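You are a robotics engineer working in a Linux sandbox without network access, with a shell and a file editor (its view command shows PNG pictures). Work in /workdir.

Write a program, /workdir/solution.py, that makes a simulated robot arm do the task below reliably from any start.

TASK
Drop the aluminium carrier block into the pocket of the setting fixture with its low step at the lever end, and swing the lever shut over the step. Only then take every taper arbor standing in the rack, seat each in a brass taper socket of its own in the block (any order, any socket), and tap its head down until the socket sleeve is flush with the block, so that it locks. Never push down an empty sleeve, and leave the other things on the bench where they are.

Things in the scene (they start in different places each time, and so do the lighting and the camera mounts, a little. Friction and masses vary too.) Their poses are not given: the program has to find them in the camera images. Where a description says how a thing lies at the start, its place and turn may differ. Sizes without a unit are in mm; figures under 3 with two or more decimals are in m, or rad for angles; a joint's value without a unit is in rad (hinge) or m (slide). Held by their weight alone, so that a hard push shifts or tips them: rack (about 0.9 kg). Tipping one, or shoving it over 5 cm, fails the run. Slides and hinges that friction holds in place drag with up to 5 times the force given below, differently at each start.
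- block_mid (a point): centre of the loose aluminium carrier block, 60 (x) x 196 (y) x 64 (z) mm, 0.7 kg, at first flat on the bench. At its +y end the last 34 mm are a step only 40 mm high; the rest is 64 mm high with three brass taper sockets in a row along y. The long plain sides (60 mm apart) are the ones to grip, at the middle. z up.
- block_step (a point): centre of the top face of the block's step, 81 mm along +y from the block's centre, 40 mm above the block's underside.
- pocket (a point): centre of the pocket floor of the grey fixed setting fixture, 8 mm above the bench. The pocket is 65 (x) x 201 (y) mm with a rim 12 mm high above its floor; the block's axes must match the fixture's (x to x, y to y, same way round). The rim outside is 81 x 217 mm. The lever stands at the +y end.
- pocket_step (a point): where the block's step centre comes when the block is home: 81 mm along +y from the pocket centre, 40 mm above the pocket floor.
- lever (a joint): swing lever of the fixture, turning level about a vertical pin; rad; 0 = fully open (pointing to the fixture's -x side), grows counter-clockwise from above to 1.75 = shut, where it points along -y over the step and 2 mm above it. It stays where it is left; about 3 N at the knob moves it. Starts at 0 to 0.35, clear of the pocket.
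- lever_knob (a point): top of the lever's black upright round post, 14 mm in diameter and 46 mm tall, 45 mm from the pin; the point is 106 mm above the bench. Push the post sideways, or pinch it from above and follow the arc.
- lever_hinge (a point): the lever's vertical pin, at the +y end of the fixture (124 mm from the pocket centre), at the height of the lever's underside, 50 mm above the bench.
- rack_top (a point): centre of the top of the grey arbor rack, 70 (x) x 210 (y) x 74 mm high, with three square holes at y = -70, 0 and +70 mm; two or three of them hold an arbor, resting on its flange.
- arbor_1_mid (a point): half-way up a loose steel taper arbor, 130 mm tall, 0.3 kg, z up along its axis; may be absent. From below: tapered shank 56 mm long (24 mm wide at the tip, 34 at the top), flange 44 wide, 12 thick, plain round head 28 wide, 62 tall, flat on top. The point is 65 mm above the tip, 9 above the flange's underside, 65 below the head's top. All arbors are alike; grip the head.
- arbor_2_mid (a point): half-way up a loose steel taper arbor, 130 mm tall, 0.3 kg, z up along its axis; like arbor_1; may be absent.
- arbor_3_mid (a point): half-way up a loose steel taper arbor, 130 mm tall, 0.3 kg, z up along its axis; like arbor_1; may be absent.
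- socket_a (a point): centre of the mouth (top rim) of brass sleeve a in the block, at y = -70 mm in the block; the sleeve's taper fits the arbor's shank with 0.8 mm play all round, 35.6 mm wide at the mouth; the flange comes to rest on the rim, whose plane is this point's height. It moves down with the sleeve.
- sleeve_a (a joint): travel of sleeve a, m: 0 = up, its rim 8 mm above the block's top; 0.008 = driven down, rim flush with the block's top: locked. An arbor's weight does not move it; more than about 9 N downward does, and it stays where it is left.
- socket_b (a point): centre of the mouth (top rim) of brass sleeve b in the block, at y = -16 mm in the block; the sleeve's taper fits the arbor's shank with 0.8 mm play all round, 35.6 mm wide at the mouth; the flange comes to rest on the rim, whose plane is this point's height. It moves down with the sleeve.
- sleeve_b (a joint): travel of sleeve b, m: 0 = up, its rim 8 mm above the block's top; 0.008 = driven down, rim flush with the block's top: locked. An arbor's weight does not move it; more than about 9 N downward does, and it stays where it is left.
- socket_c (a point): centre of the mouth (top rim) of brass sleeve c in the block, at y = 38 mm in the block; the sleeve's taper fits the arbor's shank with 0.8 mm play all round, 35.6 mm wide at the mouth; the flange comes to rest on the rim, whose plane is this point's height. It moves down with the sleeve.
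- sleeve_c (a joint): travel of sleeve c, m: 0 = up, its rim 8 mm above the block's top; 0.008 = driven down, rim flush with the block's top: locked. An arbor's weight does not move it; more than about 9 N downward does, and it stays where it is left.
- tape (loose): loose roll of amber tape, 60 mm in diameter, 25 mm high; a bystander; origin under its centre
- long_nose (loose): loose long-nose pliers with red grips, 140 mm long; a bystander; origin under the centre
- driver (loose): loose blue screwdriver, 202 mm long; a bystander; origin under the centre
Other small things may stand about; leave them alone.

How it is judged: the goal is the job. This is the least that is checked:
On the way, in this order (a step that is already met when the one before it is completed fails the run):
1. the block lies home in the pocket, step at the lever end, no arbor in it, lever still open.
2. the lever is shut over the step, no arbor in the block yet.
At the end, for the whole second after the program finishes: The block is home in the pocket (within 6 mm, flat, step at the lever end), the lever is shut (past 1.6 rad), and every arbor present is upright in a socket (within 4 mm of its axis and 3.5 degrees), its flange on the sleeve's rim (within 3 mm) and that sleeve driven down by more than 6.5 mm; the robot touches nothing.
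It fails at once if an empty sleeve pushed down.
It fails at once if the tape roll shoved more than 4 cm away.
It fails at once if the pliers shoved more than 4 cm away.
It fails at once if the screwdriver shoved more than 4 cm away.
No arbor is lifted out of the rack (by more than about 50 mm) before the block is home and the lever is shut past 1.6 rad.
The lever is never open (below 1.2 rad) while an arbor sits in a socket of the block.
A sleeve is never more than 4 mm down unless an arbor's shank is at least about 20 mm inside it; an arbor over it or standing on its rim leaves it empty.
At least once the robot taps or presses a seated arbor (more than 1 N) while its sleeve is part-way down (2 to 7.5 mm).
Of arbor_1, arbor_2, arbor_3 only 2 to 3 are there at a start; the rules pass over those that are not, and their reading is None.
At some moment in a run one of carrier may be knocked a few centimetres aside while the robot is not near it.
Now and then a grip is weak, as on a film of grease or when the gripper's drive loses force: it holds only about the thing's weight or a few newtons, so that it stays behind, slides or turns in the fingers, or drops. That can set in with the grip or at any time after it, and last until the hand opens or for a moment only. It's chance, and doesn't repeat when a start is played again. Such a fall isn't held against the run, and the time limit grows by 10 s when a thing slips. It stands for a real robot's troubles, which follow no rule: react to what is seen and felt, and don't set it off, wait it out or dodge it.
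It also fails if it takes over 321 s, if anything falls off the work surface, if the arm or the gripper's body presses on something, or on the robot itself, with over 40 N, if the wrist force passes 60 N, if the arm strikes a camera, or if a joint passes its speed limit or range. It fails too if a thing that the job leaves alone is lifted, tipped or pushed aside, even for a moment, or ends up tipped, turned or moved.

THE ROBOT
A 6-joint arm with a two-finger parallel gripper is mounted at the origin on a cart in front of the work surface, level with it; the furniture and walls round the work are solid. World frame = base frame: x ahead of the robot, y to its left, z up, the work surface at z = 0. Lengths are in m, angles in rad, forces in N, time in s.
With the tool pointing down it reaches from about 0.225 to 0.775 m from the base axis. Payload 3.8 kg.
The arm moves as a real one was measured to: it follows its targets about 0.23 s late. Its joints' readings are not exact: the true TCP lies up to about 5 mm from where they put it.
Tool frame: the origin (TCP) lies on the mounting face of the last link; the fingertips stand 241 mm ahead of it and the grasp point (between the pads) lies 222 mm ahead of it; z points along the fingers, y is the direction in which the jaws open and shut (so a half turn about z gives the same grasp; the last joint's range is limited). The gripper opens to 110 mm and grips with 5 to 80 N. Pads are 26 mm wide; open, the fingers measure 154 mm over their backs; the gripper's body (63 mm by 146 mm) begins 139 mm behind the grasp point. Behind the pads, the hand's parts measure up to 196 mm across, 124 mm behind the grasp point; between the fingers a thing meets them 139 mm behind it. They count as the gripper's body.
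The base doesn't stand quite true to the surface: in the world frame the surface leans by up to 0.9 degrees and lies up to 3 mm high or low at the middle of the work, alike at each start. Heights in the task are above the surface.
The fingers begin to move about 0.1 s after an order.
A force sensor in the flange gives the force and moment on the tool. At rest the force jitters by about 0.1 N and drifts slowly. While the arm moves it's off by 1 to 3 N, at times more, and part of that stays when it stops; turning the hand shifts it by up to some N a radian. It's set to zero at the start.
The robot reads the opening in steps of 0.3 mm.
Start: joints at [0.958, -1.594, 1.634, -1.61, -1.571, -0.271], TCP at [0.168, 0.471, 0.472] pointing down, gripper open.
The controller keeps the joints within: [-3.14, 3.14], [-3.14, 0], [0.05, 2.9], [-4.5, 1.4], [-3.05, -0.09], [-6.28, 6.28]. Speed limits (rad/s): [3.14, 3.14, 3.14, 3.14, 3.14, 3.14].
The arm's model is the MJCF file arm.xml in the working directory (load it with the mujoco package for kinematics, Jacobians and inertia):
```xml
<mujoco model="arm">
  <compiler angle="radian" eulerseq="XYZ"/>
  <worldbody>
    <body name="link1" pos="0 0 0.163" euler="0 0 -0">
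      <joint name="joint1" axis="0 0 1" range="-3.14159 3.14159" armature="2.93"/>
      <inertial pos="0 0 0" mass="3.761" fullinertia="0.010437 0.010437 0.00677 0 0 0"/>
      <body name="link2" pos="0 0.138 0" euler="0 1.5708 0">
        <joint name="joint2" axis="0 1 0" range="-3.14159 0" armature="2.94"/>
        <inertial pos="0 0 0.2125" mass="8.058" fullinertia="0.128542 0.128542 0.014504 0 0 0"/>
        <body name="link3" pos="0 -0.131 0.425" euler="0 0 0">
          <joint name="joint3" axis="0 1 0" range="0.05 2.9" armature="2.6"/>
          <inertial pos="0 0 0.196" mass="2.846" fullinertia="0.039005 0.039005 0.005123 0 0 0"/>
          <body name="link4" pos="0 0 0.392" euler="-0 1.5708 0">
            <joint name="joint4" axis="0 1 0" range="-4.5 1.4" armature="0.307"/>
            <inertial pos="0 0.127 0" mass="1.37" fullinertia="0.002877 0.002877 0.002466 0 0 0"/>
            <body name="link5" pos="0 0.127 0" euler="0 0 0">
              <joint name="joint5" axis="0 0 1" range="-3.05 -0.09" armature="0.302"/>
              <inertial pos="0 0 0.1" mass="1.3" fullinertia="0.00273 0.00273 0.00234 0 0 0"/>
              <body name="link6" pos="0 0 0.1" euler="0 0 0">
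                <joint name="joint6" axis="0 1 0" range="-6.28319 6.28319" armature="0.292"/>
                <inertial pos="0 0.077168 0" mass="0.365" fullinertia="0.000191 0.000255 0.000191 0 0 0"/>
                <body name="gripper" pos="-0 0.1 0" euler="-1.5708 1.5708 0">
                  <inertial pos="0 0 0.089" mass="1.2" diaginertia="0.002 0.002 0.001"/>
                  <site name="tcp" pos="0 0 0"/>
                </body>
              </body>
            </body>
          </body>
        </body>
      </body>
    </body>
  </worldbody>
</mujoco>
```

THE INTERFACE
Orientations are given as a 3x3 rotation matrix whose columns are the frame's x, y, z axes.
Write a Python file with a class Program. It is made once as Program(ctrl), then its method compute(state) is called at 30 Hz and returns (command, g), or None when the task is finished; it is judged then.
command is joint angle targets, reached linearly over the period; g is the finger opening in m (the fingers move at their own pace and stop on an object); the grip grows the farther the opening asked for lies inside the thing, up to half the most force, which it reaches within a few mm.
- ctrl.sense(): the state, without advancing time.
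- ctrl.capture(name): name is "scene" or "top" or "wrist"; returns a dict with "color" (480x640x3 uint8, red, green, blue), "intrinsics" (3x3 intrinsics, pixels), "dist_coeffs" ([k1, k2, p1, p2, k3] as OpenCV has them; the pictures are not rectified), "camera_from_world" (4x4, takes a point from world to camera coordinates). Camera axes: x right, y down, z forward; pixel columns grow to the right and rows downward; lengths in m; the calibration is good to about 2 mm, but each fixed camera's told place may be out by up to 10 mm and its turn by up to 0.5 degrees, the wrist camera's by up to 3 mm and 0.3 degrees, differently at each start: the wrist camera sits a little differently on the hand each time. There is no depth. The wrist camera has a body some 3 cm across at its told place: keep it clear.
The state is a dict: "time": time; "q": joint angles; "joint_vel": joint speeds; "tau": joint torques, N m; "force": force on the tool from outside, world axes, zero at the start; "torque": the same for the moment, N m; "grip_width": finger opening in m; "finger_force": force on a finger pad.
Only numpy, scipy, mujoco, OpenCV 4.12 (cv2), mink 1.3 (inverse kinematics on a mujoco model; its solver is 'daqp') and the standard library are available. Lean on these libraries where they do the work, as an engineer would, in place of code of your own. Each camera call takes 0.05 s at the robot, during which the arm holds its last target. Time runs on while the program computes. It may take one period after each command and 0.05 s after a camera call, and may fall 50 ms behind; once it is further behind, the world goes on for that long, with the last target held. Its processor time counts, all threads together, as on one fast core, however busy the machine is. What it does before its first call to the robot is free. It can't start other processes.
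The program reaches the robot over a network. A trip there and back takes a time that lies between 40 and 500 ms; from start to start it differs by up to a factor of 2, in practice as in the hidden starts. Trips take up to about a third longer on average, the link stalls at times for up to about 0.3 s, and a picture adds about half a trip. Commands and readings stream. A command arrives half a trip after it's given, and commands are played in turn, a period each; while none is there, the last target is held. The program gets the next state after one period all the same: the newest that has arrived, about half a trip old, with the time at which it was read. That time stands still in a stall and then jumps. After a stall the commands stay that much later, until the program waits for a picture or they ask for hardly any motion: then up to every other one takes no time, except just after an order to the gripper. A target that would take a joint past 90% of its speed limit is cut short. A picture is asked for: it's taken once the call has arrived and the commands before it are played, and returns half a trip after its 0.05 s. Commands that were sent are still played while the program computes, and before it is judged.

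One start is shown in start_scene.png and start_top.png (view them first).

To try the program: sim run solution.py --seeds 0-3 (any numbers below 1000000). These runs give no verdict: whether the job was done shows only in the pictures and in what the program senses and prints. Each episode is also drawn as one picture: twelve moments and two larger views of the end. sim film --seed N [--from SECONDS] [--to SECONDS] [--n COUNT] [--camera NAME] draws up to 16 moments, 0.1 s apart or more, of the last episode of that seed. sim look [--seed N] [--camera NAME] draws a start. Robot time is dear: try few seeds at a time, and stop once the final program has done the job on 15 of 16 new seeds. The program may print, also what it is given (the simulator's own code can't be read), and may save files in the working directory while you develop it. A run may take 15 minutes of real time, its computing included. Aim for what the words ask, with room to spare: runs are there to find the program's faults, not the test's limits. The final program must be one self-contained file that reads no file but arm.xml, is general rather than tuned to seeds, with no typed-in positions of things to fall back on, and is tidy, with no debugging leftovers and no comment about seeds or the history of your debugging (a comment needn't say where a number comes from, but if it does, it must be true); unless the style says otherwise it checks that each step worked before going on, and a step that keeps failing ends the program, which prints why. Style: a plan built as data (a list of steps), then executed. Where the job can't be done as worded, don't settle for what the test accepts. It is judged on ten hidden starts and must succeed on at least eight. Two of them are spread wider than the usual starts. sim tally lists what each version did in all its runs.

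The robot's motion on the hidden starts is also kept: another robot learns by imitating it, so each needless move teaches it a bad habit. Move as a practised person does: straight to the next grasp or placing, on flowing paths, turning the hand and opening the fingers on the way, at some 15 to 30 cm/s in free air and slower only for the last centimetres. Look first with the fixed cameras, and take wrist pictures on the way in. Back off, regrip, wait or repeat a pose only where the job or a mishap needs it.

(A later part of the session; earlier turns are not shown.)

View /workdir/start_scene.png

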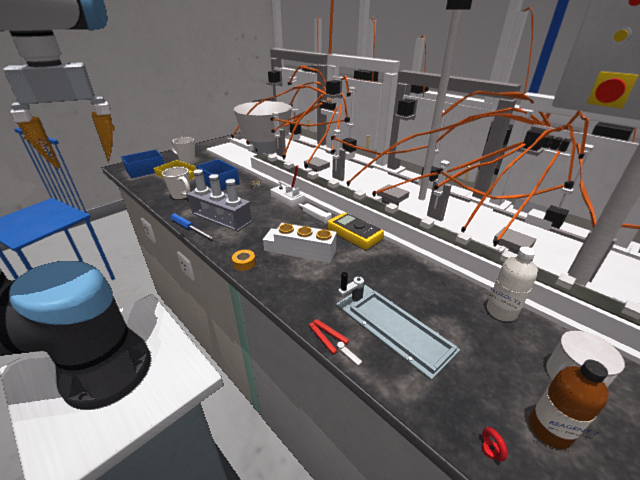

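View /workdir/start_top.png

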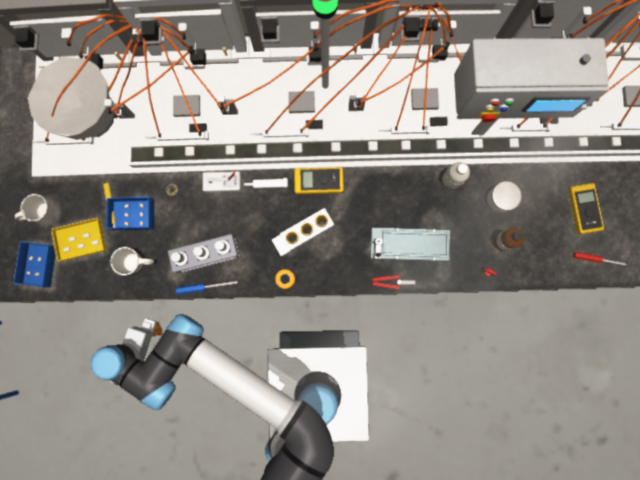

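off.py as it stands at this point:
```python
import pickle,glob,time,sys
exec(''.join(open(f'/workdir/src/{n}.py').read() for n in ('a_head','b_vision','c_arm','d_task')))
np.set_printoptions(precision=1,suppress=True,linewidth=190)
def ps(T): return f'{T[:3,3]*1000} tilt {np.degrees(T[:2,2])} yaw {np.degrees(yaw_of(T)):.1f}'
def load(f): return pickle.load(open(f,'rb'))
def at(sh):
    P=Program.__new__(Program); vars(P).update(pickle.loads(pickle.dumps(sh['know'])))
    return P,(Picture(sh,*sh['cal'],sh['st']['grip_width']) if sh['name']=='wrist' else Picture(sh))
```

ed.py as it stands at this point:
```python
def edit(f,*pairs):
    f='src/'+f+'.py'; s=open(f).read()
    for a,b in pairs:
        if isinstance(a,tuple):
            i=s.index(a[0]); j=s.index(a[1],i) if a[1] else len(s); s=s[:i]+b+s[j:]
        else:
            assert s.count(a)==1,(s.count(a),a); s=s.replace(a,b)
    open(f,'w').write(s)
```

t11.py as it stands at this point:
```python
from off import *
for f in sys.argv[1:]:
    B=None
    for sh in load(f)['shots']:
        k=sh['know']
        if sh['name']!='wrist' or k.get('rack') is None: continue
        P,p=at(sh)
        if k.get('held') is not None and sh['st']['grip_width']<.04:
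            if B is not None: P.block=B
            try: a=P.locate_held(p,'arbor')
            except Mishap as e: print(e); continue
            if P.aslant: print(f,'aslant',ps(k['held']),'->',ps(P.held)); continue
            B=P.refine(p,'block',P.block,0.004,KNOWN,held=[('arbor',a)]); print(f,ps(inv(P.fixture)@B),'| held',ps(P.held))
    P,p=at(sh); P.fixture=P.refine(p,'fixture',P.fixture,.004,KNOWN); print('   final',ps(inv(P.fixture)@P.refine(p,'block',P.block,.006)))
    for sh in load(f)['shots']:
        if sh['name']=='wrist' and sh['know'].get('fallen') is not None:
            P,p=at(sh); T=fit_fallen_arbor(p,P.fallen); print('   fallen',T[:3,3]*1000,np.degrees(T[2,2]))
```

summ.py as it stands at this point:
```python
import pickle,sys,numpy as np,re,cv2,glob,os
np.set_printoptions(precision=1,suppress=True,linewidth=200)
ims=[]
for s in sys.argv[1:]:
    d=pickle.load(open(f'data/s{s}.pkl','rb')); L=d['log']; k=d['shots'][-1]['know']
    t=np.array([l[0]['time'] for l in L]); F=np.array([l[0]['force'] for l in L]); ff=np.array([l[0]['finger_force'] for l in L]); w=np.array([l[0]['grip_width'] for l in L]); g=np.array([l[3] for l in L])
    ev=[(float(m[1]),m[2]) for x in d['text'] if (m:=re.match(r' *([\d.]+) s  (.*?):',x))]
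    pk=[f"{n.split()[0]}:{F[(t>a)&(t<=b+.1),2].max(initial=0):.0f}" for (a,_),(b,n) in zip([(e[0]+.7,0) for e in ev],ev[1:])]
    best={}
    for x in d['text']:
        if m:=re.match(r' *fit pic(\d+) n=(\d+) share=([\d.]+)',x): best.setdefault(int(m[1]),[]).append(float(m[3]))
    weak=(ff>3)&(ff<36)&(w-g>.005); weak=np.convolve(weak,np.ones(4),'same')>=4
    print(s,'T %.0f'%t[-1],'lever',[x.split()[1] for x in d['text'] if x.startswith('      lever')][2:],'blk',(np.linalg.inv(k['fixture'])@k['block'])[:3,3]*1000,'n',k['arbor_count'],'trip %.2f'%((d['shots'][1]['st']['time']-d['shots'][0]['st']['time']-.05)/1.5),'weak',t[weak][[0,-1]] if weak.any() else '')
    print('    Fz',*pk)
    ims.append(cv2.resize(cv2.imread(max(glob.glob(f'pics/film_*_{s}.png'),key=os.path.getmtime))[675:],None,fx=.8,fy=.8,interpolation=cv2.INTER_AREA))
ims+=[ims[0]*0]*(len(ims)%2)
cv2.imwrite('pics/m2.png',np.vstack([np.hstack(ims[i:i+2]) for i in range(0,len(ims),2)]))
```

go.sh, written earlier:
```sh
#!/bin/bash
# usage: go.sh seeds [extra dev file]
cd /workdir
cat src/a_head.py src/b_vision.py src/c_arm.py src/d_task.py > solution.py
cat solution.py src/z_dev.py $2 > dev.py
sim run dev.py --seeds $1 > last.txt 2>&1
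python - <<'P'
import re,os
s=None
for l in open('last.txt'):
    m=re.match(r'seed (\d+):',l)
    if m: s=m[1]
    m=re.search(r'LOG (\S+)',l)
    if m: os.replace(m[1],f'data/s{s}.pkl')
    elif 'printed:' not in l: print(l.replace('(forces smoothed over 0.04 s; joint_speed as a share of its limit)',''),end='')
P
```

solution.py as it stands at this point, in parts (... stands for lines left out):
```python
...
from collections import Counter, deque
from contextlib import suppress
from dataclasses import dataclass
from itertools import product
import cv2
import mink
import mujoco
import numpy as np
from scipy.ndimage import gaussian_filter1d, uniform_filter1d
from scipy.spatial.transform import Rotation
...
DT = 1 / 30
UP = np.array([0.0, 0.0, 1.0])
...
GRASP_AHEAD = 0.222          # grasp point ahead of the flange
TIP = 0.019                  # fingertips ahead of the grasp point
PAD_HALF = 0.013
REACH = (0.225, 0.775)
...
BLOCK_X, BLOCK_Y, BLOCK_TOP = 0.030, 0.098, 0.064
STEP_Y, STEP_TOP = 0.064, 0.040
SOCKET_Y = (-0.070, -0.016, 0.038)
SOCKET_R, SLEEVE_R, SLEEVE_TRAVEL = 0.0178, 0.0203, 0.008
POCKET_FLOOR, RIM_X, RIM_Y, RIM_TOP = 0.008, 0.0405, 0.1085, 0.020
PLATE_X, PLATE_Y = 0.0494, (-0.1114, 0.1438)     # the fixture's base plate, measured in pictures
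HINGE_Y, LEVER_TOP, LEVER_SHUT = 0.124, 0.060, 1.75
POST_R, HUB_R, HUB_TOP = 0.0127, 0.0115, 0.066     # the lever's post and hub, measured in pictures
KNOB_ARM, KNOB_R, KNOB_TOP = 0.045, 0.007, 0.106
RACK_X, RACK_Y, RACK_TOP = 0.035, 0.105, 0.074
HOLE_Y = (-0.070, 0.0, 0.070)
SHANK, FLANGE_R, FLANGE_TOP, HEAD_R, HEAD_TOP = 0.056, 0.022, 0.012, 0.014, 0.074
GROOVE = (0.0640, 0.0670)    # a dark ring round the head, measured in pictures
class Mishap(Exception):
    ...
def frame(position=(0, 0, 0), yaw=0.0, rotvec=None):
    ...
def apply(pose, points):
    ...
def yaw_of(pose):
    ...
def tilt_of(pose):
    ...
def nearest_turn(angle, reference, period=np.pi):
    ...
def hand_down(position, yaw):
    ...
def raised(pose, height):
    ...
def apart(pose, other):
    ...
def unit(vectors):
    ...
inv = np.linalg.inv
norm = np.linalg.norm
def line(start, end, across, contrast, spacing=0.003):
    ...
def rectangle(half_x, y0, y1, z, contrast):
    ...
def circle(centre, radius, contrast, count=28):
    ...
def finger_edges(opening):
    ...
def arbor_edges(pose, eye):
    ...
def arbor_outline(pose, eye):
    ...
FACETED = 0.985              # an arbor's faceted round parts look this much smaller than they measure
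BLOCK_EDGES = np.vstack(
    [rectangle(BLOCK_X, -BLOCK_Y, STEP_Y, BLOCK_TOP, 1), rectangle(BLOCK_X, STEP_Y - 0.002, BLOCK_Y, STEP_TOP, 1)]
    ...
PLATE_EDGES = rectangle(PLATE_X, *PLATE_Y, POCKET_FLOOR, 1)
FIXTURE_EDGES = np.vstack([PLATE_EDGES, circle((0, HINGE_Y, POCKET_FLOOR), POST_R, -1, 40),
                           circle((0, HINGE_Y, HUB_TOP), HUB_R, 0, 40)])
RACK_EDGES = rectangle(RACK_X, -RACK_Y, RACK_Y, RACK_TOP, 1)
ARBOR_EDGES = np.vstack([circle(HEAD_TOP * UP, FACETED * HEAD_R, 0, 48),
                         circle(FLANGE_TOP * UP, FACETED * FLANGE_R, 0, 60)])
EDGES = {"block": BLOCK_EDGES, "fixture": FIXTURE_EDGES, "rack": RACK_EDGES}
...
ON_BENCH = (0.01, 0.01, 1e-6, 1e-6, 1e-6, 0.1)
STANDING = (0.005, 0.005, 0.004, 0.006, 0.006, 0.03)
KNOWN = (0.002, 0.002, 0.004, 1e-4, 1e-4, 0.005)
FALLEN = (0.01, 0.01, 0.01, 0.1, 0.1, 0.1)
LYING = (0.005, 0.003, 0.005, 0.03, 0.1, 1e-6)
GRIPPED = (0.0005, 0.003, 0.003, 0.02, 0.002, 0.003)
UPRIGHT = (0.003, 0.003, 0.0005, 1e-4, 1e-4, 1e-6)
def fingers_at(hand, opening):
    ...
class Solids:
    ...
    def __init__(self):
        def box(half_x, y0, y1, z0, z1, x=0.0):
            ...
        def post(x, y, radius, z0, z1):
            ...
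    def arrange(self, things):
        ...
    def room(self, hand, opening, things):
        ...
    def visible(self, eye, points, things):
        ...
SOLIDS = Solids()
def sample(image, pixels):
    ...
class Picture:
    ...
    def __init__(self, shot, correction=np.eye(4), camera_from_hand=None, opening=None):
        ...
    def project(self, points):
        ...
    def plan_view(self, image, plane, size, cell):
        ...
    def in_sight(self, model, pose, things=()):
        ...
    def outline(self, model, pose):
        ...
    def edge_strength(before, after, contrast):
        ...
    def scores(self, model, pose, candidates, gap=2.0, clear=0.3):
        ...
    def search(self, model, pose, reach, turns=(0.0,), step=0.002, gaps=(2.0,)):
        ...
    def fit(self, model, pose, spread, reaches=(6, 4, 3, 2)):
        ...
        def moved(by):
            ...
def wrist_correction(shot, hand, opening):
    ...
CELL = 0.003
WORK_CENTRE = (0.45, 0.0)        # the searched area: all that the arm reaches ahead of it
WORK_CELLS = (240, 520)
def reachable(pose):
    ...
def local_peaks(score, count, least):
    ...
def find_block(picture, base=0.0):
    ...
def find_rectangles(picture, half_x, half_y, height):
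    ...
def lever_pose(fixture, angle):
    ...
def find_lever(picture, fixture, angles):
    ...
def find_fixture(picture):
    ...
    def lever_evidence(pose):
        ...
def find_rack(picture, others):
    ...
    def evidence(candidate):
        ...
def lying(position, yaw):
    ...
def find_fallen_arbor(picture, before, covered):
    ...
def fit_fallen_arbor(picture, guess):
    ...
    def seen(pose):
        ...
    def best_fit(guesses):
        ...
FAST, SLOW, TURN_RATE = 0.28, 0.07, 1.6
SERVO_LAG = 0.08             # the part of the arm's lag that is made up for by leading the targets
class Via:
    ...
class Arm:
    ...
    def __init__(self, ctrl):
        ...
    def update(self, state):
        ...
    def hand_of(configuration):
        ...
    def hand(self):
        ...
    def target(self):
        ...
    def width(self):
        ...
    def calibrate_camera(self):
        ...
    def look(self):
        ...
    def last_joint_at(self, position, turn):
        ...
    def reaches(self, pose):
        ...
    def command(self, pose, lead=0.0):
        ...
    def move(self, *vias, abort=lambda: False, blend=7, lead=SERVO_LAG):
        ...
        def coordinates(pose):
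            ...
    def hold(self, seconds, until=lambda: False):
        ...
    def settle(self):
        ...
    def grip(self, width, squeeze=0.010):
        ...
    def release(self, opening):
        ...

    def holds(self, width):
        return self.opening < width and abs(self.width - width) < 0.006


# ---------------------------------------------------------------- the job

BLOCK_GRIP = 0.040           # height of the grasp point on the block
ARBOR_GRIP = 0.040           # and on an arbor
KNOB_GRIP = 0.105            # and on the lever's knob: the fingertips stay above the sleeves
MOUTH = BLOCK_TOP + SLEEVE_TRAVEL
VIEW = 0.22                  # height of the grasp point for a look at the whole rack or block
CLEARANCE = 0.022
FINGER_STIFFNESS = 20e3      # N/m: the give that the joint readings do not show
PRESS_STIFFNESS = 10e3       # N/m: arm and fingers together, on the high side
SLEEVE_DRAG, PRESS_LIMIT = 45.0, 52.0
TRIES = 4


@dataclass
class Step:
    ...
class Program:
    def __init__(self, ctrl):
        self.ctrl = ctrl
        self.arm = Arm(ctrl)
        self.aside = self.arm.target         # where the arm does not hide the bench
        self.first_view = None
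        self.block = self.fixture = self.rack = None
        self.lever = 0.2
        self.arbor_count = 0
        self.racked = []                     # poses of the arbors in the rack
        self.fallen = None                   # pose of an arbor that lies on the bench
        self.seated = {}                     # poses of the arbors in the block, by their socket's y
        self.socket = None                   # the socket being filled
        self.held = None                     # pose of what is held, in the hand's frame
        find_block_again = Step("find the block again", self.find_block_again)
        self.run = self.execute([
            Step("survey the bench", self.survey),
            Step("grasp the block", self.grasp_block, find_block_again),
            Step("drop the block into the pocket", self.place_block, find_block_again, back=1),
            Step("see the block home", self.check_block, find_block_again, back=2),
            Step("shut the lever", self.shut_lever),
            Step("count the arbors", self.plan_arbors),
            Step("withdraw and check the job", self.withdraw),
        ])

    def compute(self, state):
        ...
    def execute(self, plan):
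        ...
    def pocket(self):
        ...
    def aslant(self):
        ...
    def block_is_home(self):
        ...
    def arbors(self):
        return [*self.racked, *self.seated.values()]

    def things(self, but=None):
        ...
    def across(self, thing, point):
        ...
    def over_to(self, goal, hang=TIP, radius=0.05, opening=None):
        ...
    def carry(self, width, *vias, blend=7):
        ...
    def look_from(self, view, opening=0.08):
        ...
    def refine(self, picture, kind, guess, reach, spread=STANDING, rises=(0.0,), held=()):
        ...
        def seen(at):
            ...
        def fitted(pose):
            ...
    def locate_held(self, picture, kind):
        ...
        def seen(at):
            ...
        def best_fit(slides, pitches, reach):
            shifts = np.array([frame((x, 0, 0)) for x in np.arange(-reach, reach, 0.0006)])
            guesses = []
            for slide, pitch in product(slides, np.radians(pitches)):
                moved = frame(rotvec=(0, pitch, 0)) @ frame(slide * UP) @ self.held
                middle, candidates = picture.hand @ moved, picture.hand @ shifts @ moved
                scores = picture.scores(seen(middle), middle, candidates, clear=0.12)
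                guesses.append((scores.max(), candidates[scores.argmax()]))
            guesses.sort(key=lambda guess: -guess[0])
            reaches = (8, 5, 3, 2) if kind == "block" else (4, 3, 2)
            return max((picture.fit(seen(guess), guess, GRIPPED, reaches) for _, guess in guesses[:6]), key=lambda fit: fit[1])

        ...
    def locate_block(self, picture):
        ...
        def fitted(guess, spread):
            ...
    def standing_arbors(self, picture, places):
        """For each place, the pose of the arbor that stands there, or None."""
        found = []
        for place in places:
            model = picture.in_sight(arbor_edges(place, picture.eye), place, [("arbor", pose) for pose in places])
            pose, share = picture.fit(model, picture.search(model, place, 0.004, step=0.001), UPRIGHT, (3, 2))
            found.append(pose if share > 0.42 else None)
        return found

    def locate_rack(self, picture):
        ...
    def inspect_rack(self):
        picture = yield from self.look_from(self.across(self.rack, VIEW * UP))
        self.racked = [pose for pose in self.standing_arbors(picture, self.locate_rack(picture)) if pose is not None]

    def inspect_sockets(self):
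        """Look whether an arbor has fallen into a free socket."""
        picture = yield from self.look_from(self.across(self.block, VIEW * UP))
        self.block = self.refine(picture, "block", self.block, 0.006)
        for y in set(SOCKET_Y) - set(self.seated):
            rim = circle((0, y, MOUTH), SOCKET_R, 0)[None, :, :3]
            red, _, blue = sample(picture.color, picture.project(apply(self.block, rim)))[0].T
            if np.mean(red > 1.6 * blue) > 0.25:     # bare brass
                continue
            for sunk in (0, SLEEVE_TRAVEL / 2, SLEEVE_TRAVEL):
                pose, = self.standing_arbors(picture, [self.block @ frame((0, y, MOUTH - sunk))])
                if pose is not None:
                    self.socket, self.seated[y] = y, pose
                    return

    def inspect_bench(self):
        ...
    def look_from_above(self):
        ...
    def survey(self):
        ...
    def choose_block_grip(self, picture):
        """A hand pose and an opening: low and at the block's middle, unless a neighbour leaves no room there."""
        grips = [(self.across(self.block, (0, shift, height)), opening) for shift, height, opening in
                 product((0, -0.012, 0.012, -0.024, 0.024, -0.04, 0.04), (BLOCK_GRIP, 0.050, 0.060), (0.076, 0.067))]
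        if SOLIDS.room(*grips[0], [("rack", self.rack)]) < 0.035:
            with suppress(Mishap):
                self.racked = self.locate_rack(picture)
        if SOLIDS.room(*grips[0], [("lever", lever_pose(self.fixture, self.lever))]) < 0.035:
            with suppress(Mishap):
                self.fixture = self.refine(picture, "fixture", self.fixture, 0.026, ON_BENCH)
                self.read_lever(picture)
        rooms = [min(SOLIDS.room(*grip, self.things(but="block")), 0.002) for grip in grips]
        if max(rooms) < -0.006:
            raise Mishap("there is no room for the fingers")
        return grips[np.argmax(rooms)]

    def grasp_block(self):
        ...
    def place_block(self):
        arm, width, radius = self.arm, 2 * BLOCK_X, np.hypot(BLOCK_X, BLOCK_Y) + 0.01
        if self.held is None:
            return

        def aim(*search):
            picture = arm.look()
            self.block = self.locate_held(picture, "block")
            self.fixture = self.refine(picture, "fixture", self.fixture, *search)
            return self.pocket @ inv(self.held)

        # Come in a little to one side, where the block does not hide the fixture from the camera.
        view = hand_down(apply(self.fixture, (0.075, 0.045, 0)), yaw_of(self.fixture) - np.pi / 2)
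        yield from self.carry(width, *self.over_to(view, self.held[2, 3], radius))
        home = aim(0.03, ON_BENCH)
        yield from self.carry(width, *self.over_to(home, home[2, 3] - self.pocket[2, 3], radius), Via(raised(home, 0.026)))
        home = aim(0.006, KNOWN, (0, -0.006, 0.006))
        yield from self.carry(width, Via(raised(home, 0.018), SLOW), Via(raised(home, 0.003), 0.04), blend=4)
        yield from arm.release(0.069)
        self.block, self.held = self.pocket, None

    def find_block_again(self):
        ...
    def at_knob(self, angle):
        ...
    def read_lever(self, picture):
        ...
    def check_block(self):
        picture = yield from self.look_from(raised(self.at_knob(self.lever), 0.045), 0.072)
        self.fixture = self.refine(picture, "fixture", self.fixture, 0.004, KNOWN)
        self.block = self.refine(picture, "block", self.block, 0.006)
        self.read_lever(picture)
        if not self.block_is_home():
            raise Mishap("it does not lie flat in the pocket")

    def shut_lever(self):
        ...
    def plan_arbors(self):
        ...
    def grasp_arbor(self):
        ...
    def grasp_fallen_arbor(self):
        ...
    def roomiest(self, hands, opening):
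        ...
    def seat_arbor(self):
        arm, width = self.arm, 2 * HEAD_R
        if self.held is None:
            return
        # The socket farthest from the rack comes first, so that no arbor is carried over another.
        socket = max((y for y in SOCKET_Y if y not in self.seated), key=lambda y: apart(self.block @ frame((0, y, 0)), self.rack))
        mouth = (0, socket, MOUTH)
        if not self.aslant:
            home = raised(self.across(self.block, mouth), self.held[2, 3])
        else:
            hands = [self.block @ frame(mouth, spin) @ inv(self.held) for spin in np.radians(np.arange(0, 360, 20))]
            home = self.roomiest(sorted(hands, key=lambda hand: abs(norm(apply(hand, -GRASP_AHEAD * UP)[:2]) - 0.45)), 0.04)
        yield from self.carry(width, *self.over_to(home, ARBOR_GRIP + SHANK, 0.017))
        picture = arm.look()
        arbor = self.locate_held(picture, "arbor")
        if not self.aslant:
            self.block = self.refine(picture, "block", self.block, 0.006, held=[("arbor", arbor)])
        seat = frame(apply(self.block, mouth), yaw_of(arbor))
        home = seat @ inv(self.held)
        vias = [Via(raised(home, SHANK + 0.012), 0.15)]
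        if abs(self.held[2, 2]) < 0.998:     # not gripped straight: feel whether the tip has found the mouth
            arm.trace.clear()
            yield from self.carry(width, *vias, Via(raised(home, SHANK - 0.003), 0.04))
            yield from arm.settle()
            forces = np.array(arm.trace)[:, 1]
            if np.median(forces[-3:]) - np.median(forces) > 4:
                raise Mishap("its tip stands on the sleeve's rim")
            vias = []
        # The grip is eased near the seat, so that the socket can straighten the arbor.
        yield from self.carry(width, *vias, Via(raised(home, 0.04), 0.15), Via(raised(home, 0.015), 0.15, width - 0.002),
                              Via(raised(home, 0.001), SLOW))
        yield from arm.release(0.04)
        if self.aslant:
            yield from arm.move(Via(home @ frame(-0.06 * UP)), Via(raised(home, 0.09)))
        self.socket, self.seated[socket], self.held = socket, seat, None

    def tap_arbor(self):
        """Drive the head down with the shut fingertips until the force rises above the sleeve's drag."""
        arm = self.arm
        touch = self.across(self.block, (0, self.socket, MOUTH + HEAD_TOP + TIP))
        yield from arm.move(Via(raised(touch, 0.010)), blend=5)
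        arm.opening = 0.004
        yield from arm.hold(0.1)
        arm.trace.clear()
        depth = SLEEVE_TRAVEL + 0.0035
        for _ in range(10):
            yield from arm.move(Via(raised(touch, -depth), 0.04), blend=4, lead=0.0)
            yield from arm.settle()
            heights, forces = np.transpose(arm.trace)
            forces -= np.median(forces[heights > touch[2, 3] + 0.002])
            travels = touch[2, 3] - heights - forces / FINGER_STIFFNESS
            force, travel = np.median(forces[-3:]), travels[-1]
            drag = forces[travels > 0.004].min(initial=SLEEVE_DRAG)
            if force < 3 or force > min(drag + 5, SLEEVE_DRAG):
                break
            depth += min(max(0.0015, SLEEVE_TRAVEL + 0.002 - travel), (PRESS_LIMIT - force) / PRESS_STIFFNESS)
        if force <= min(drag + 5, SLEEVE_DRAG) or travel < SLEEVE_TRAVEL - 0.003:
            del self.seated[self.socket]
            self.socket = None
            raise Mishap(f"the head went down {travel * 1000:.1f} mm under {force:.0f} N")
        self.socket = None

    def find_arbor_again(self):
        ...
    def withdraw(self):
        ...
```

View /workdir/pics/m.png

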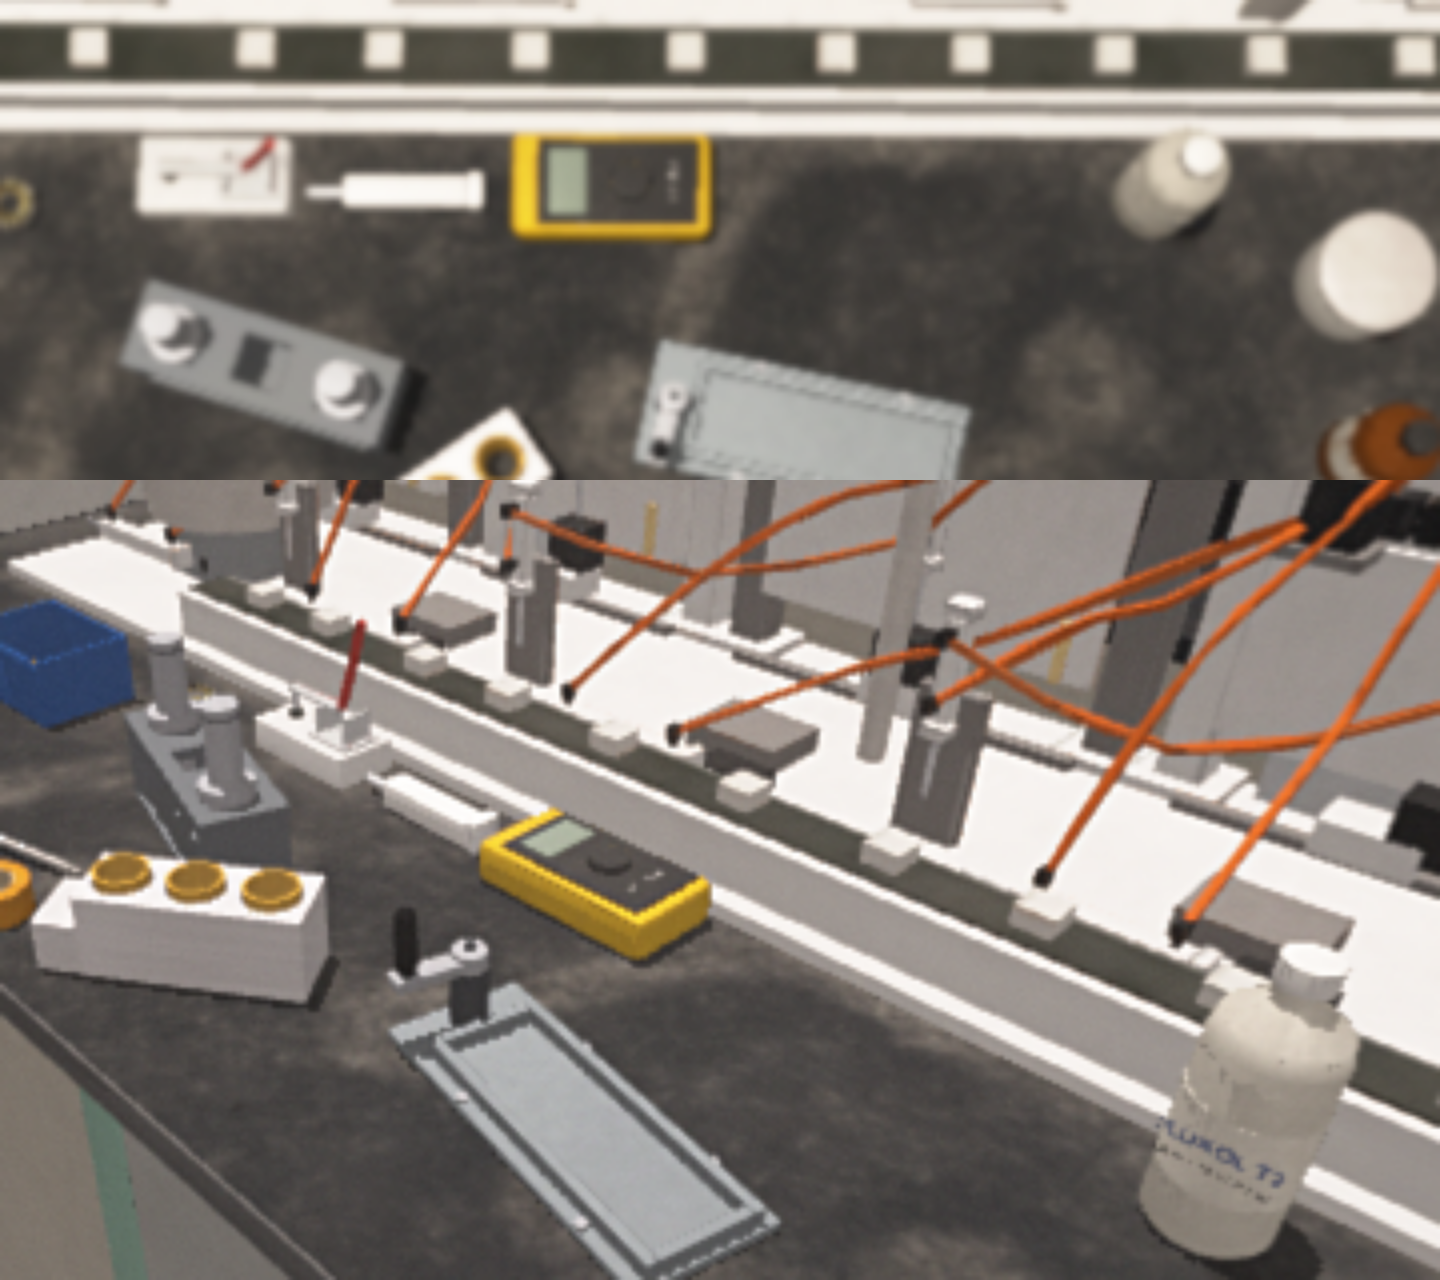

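```bash
cd /workdir; python - <<'E'
from off import *
d=load('data/p1.pkl'); T,S=Picture(d['top']),Picture(d['scene'])
for a,b in (((272,140),(361,622)),((1203,155),(1312,958))):
    X=cv2.triangulatePoints(T.matrix,S.matrix,np.array([170+a[0]/4,140+a[1]/4]),np.array([220+b[0]/4,130+(b[1]-480)/4])); print(X[:3,0]/X[3,0]*1000)
S=load('data/s1.pkl')['shots'][0]
for i in [1,2,3,4,5,6]+list(range(9,27)):
    sh=dict(S); sh['color']=cv2.imread(f'pics/look_{i}.png')[...,::-1].copy(); p=Picture(sh); f=find_fixture(p); b=find_block(p); r=find_rack(p,[b,f]); print(i,f[:2,3]*1000,round(np.degrees(yaw_of(f))),b[:2,3]*1000,round(np.degrees(yaw_of(b))),r[:2,3]*1000)
E
```

```text
[708.1 234.9 146.3]
[ 692.5 -465.2  164.5]
1 [522.2 256.7] 11 [538.8 -29.2] 10 [ 611.8 -290.4]
2 [ 453.2 -225.4] -10 [493.   59.4] -87 [560.6 314.9]
3 [537.2 317.7] 2 [448.1  43.3] 162 [ 474.5 -379.1]
4 [ 495.3 -283.3] -10 [471.  139.2] -164 [403.1 375.1]
5 [466.3 347.8] -6 [478.8 141.5] -60 [ 530.6 -124.4]
6 [ 526.3 -344.2] -5 [496.3 -60.4] -133 [547.6 317.8]
9 [497.9 309.7] -7 [503.6  43. ] 36 [ 509.2 -186.2]
10 [ 449.4 -318.1] 8 [465.  -32.6] -122 [537.5 317.7]
11 [566.9 256.9] 5 [477.8  86.1] 13 [ 440.6 -360.2]
12 [ 488.5 -187.9] -8 [476.6 100.7] 137 [514.9 355. ]
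13 [ 569.5 -276.9] -14 [433.6 -65.2] -71 [515.9 365.6]
14 [431.6 273.5] -11 [506.4  20.5] 44 [ 443.9 -281.3]
15 [434.4 337.3] -6 [464.3  17.3] -45 [ 440.2 -260.5]
16 [409.9 224. ] 9 [536.6 114.5] 178 [ 545.9 -149.4]
17 [ 566.8 -314.9] -12 [468. 125.] -110 [524.  304.9]
18 [565.  264.4] -5 [474.8 -96.2] 63 [ 456.8 -338. ]
19 [ 438.5 -351.2] -3 [525.3  10.4] 21 [483.8 307.2]
20 [510.3 298.9] -11 [510.8  17.1] 13 [ 568.2 -221. ]
21 [405.  354.3] -11 [498.4  60. ] 148 [ 412.9 -328. ]
22 [435.4 282.4] 1 [435.1 -56.9] 158 [ 598.3 -218. ]
23 [ 521.9 -289.3] -13 [440.3 116.3] -45 [499.7 371.3]
24 [492.3 352.3] 2 [464.8 -31.6] -33 [ 483.6 -285.1]
25 [ 432.9 -309.3] -12 [460.3 -48.4] -133 [513.7 313.9]
26 [480.7 240.1] -1 [462.7  -8.3] 135 [ 562.2 -337.1]
```

```bash
cd /workdir; python - <<'E'
from ed import edit
edit('d_task',
("BLOCK_GRIP = 0.040 ","BLOCK_GRIP = 0.046 "),("(BLOCK_GRIP, 0.050, 0.060)","(BLOCK_GRIP, 0.054, 0.062)"),
("CLEARANCE = 0.022\n","CLEARANCE = 0.022\nCLUTTER_TOP = 0.18           # the block passes this high where other things may stand\n"),
("apply(self.fixture, (0.075, 0.045, 0)), yaw_of","apply(self.fixture, (0.075, 0.04, CLUTTER_TOP + self.held[2, 3])), yaw_of"),
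("*self.over_to(home, home[2, 3] - self.pocket[2, 3], radius), Via(raised(home, 0.026)))","Via(raised(home, CLUTTER_TOP - 0.03)), Via(raised(home, 0.026)))"),
("        self.seated = {}                     # poses of the arbors in the block, by their socket's y","        self.filled = set()                  # the sockets that hold an arbor, by their y"),
("[*self.racked, *self.seated.values()]","[*self.racked, *(self.block @ frame((0, y, MOUTH if y == self.socket else BLOCK_TOP)) for y in self.filled)]"),
("set(self.seated)","self.filled"),
("""                pose, = self.standing_arbors(picture, [self.block @ frame((0, y, MOUTH - sunk))])
                if pose is not None:
                    self.socket, self.seated[y] = y, pose
""","""                if self.standing_arbors(picture, [self.block @ frame((0, y, MOUTH - sunk))]):
                    self.socket = y
                    self.filled.add(y)
"""),
("For each place, the pose of the arbor that stands there, or None.","The poses of the arbors that stand at some places."),
("            found.append(pose if share > 0.42 else None)","            if share > 0.4:\n                found.append(pose)"),
("[pose for pose in self.standing_arbors(picture, self.locate_rack(picture)) if pose is not None]","self.standing_arbors(picture, self.locate_rack(picture))"),
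("max((y for y in SOCKET_Y if y not in self.seated), key","max(set(SOCKET_Y) - self.filled, key"),
("        self.socket, self.seated[socket], self.held = socket, seat, None","        self.socket, self.held = socket, None\n        self.filled.add(socket)"),
("del self.seated[self.socket]","self.filled.remove(self.socket)"),
(("        self.fixture = self.refine(picture, \"fixture\", self.fixture, 0.004, KNOWN)\n        self.block = self.refine(picture, \"block\", self.block, 0.006)\n        places",None),'''        self.block = self.refine(picture, "block", self.block, 0.006)
        self.read_lever(picture)
        if not self.block_is_home() or self.lever < 1.6:
            raise Mishap("the block or the lever has moved")
        if len(self.standing_arbors(picture, self.arbors())) < self.arbor_count:
            raise Mishap("an arbor is not seen in its socket")
'''),
("np.array([frame((x, 0, 0)) for x in","np.array([frame((0, y, 0)) for y in"),("picture.hand @ shifts @ moved","picture.hand @ moved @ shifts"),
("""            yield from arm.move(Via(home @ frame(-0.06 * UP)), Via(raised(home, 0.09)))""","""            yield from arm.move(Via(home @ frame(-0.06 * UP)), Via(raised(home, 0.09)))"""))
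E
python t11.py data/s[14].pkl | grep -v final; time ./go.sh 8-15; python summ.py 8 9 10 11 12 13 14 15
```

View /workdir/pics/m2.png

```text
data/s1.pkl aslant [-42.7  -0.   18.4] tilt [54.8  0. ] yaw -90.0 -> [-46.3   0.1  17.9] tilt [54.2 -0. ] yaw -90.0
seed 8: ran (42.67 s, 0.55 s of it while the program computed)
  peaks : {'wrist_N': 18.36, 'joint_speed': 0.59}
     30.6 s  seat arbor 2: it slipped out of the fingers
     41.3 s  withdraw and check the job: done
seed 9: ran (45.49 s, 0.68 s of it while the program computed)
  peaks : {'wrist_N': 29.84, 'joint_speed': 0.6}
     44.1 s  withdraw and check the job: done
seed 10: ran (37.33 s, 0.68 s of it while the program computed)
  peaks : {'wrist_N': 22.23, 'joint_speed': 0.6}
     35.9 s  withdraw and check the job: done
seed 11: ran (47.86 s, 0.6 s of it while the program computed)
  peaks : {'wrist_N': 21.76, 'joint_speed': 0.58}
     46.5 s  withdraw and check the job: done
seed 12: ran (44.34 s, 0.78 s of it while the program computed)
  peaks : {'wrist_N': 30.51, 'joint_speed': 0.61}
     43.0 s  withdraw and check the job: done
seed 13: ran (45.73 s, 0.6 s of it while the program computed)
  peaks : {'wrist_N': 32.48, 'joint_speed': 0.61}
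     44.4 s  withdraw and check the job: done
seed 14: ran (33.27 s, 0.53 s of it while the program computed)
  peaks : {'wrist_N': 19.87, 'joint_speed': 0.64}
     31.9 s  withdraw and check the job: done
seed 15: ran (48.42 s, 0.72 s of it while the program computed)
  peaks : {'wrist_N': 45.87, 'joint_speed': 0.58}
     43.5 s  tap arbor 3 down: the head went down 4.2 mm under 43 N
     47.1 s  withdraw and check the job: done
8 run
8 T 41 lever ['0.02', '1.74', '1.72'] blk [3.9 2.3 9.2] n 2 trip 0.10 weak [29.9 30.3]
    Fz grasp:7 drop:0 see:1 shut:5 count:1 grasp:4 seat:0 tap:14 grasp:4 seat:1 find:0 grasp:3 seat:0 tap:17 withdraw:0
9 T 44 lever ['0.04', '1.74', '1.74'] blk [0.9 3.4 7.8] n 3 trip 0.09 weak 
    Fz grasp:7 drop:0 see:1 shut:5 count:1 grasp:4 seat:0 tap:29 grasp:5 seat:0 tap:22 grasp:2 seat:0 tap:16 withdraw:0
10 T 36 lever ['0.14', '1.74', '1.72'] blk [ 0.2 -0.2  8.2] n 2 trip 0.07 weak 
    Fz grasp:8 drop:0 see:2 shut:6 count:1 grasp:4 seat:0 tap:18 grasp:3 seat:0 tap:21 withdraw:0
11 T 46 lever ['0.32', '1.74', '1.74'] blk [-0.6  1.4  7. ] n 3 trip 0.08 weak [18.1 20.9]
    Fz grasp:7 drop:0 see:2 shut:7 count:1 grasp:5 seat:0 tap:19 grasp:3 seat:0 tap:16 grasp:4 seat:0 tap:18 withdraw:1
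12 T 43 lever ['0.22', '1.70', '1.70'] blk [3.5 1.3 7.5] n 3 trip 0.08 weak 
    Fz grasp:8 drop:0 see:2 shut:9 count:2 grasp:5 seat:0 tap:30 grasp:6 seat:0 tap:29 grasp:5 seat:0 tap:28 withdraw:1
13 T 44 lever ['0.34', '1.72', '1.74'] blk [0.9 2.4 7. ] n 3 trip 0.11 weak 
    Fz grasp:8 drop:0 see:2 shut:6 count:2 grasp:5 seat:0 tap:32 grasp:3 seat:0 tap:27 grasp:5 seat:0 tap:17 withdraw:1
14 T 32 lever ['0.28', '1.76', '1.76'] blk [ 0.6 -3.9  6.3] n 2 trip 0.08 weak 
    Fz grasp:7 drop:0 see:1 shut:6 count:1 grasp:3 seat:0 tap:18 grasp:3 seat:0 tap:15 withdraw:0
15 T 47 lever ['0.04', '1.74', '1.74'] blk [ 3.4 -2.3  9.7] n 3 trip 0.06 weak 
    Fz grasp:6 drop:1 see:2 shut:8 count:2 grasp:5 seat:1 tap:20 grasp:5 seat:0 tap:25 grasp:4 seat:9 tap:46 find:1 grasp:0 seat:0 tap:18 withdraw:1
Traceback (most recent call last):
  File "/workdir/t11.py", line 13, in <module>
    B=P.refine(p,'block',P.block,0.004,KNOWN,held=[('arbor',a)]); print(f,ps(inv(P.fixture)@B),'| held',ps(P.held))
  File "<string>", line 804, in refine
  File "<string>", line 798, in seen
  File "<string>", line 763, in things
  File "<string>", line 759, in arbors
AttributeError: 'Program' object has no attribute 'filled'. Did you mean: 'fallen'?

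real	8m41.284s
user	0m2.803s
sys	0m0.543s
```

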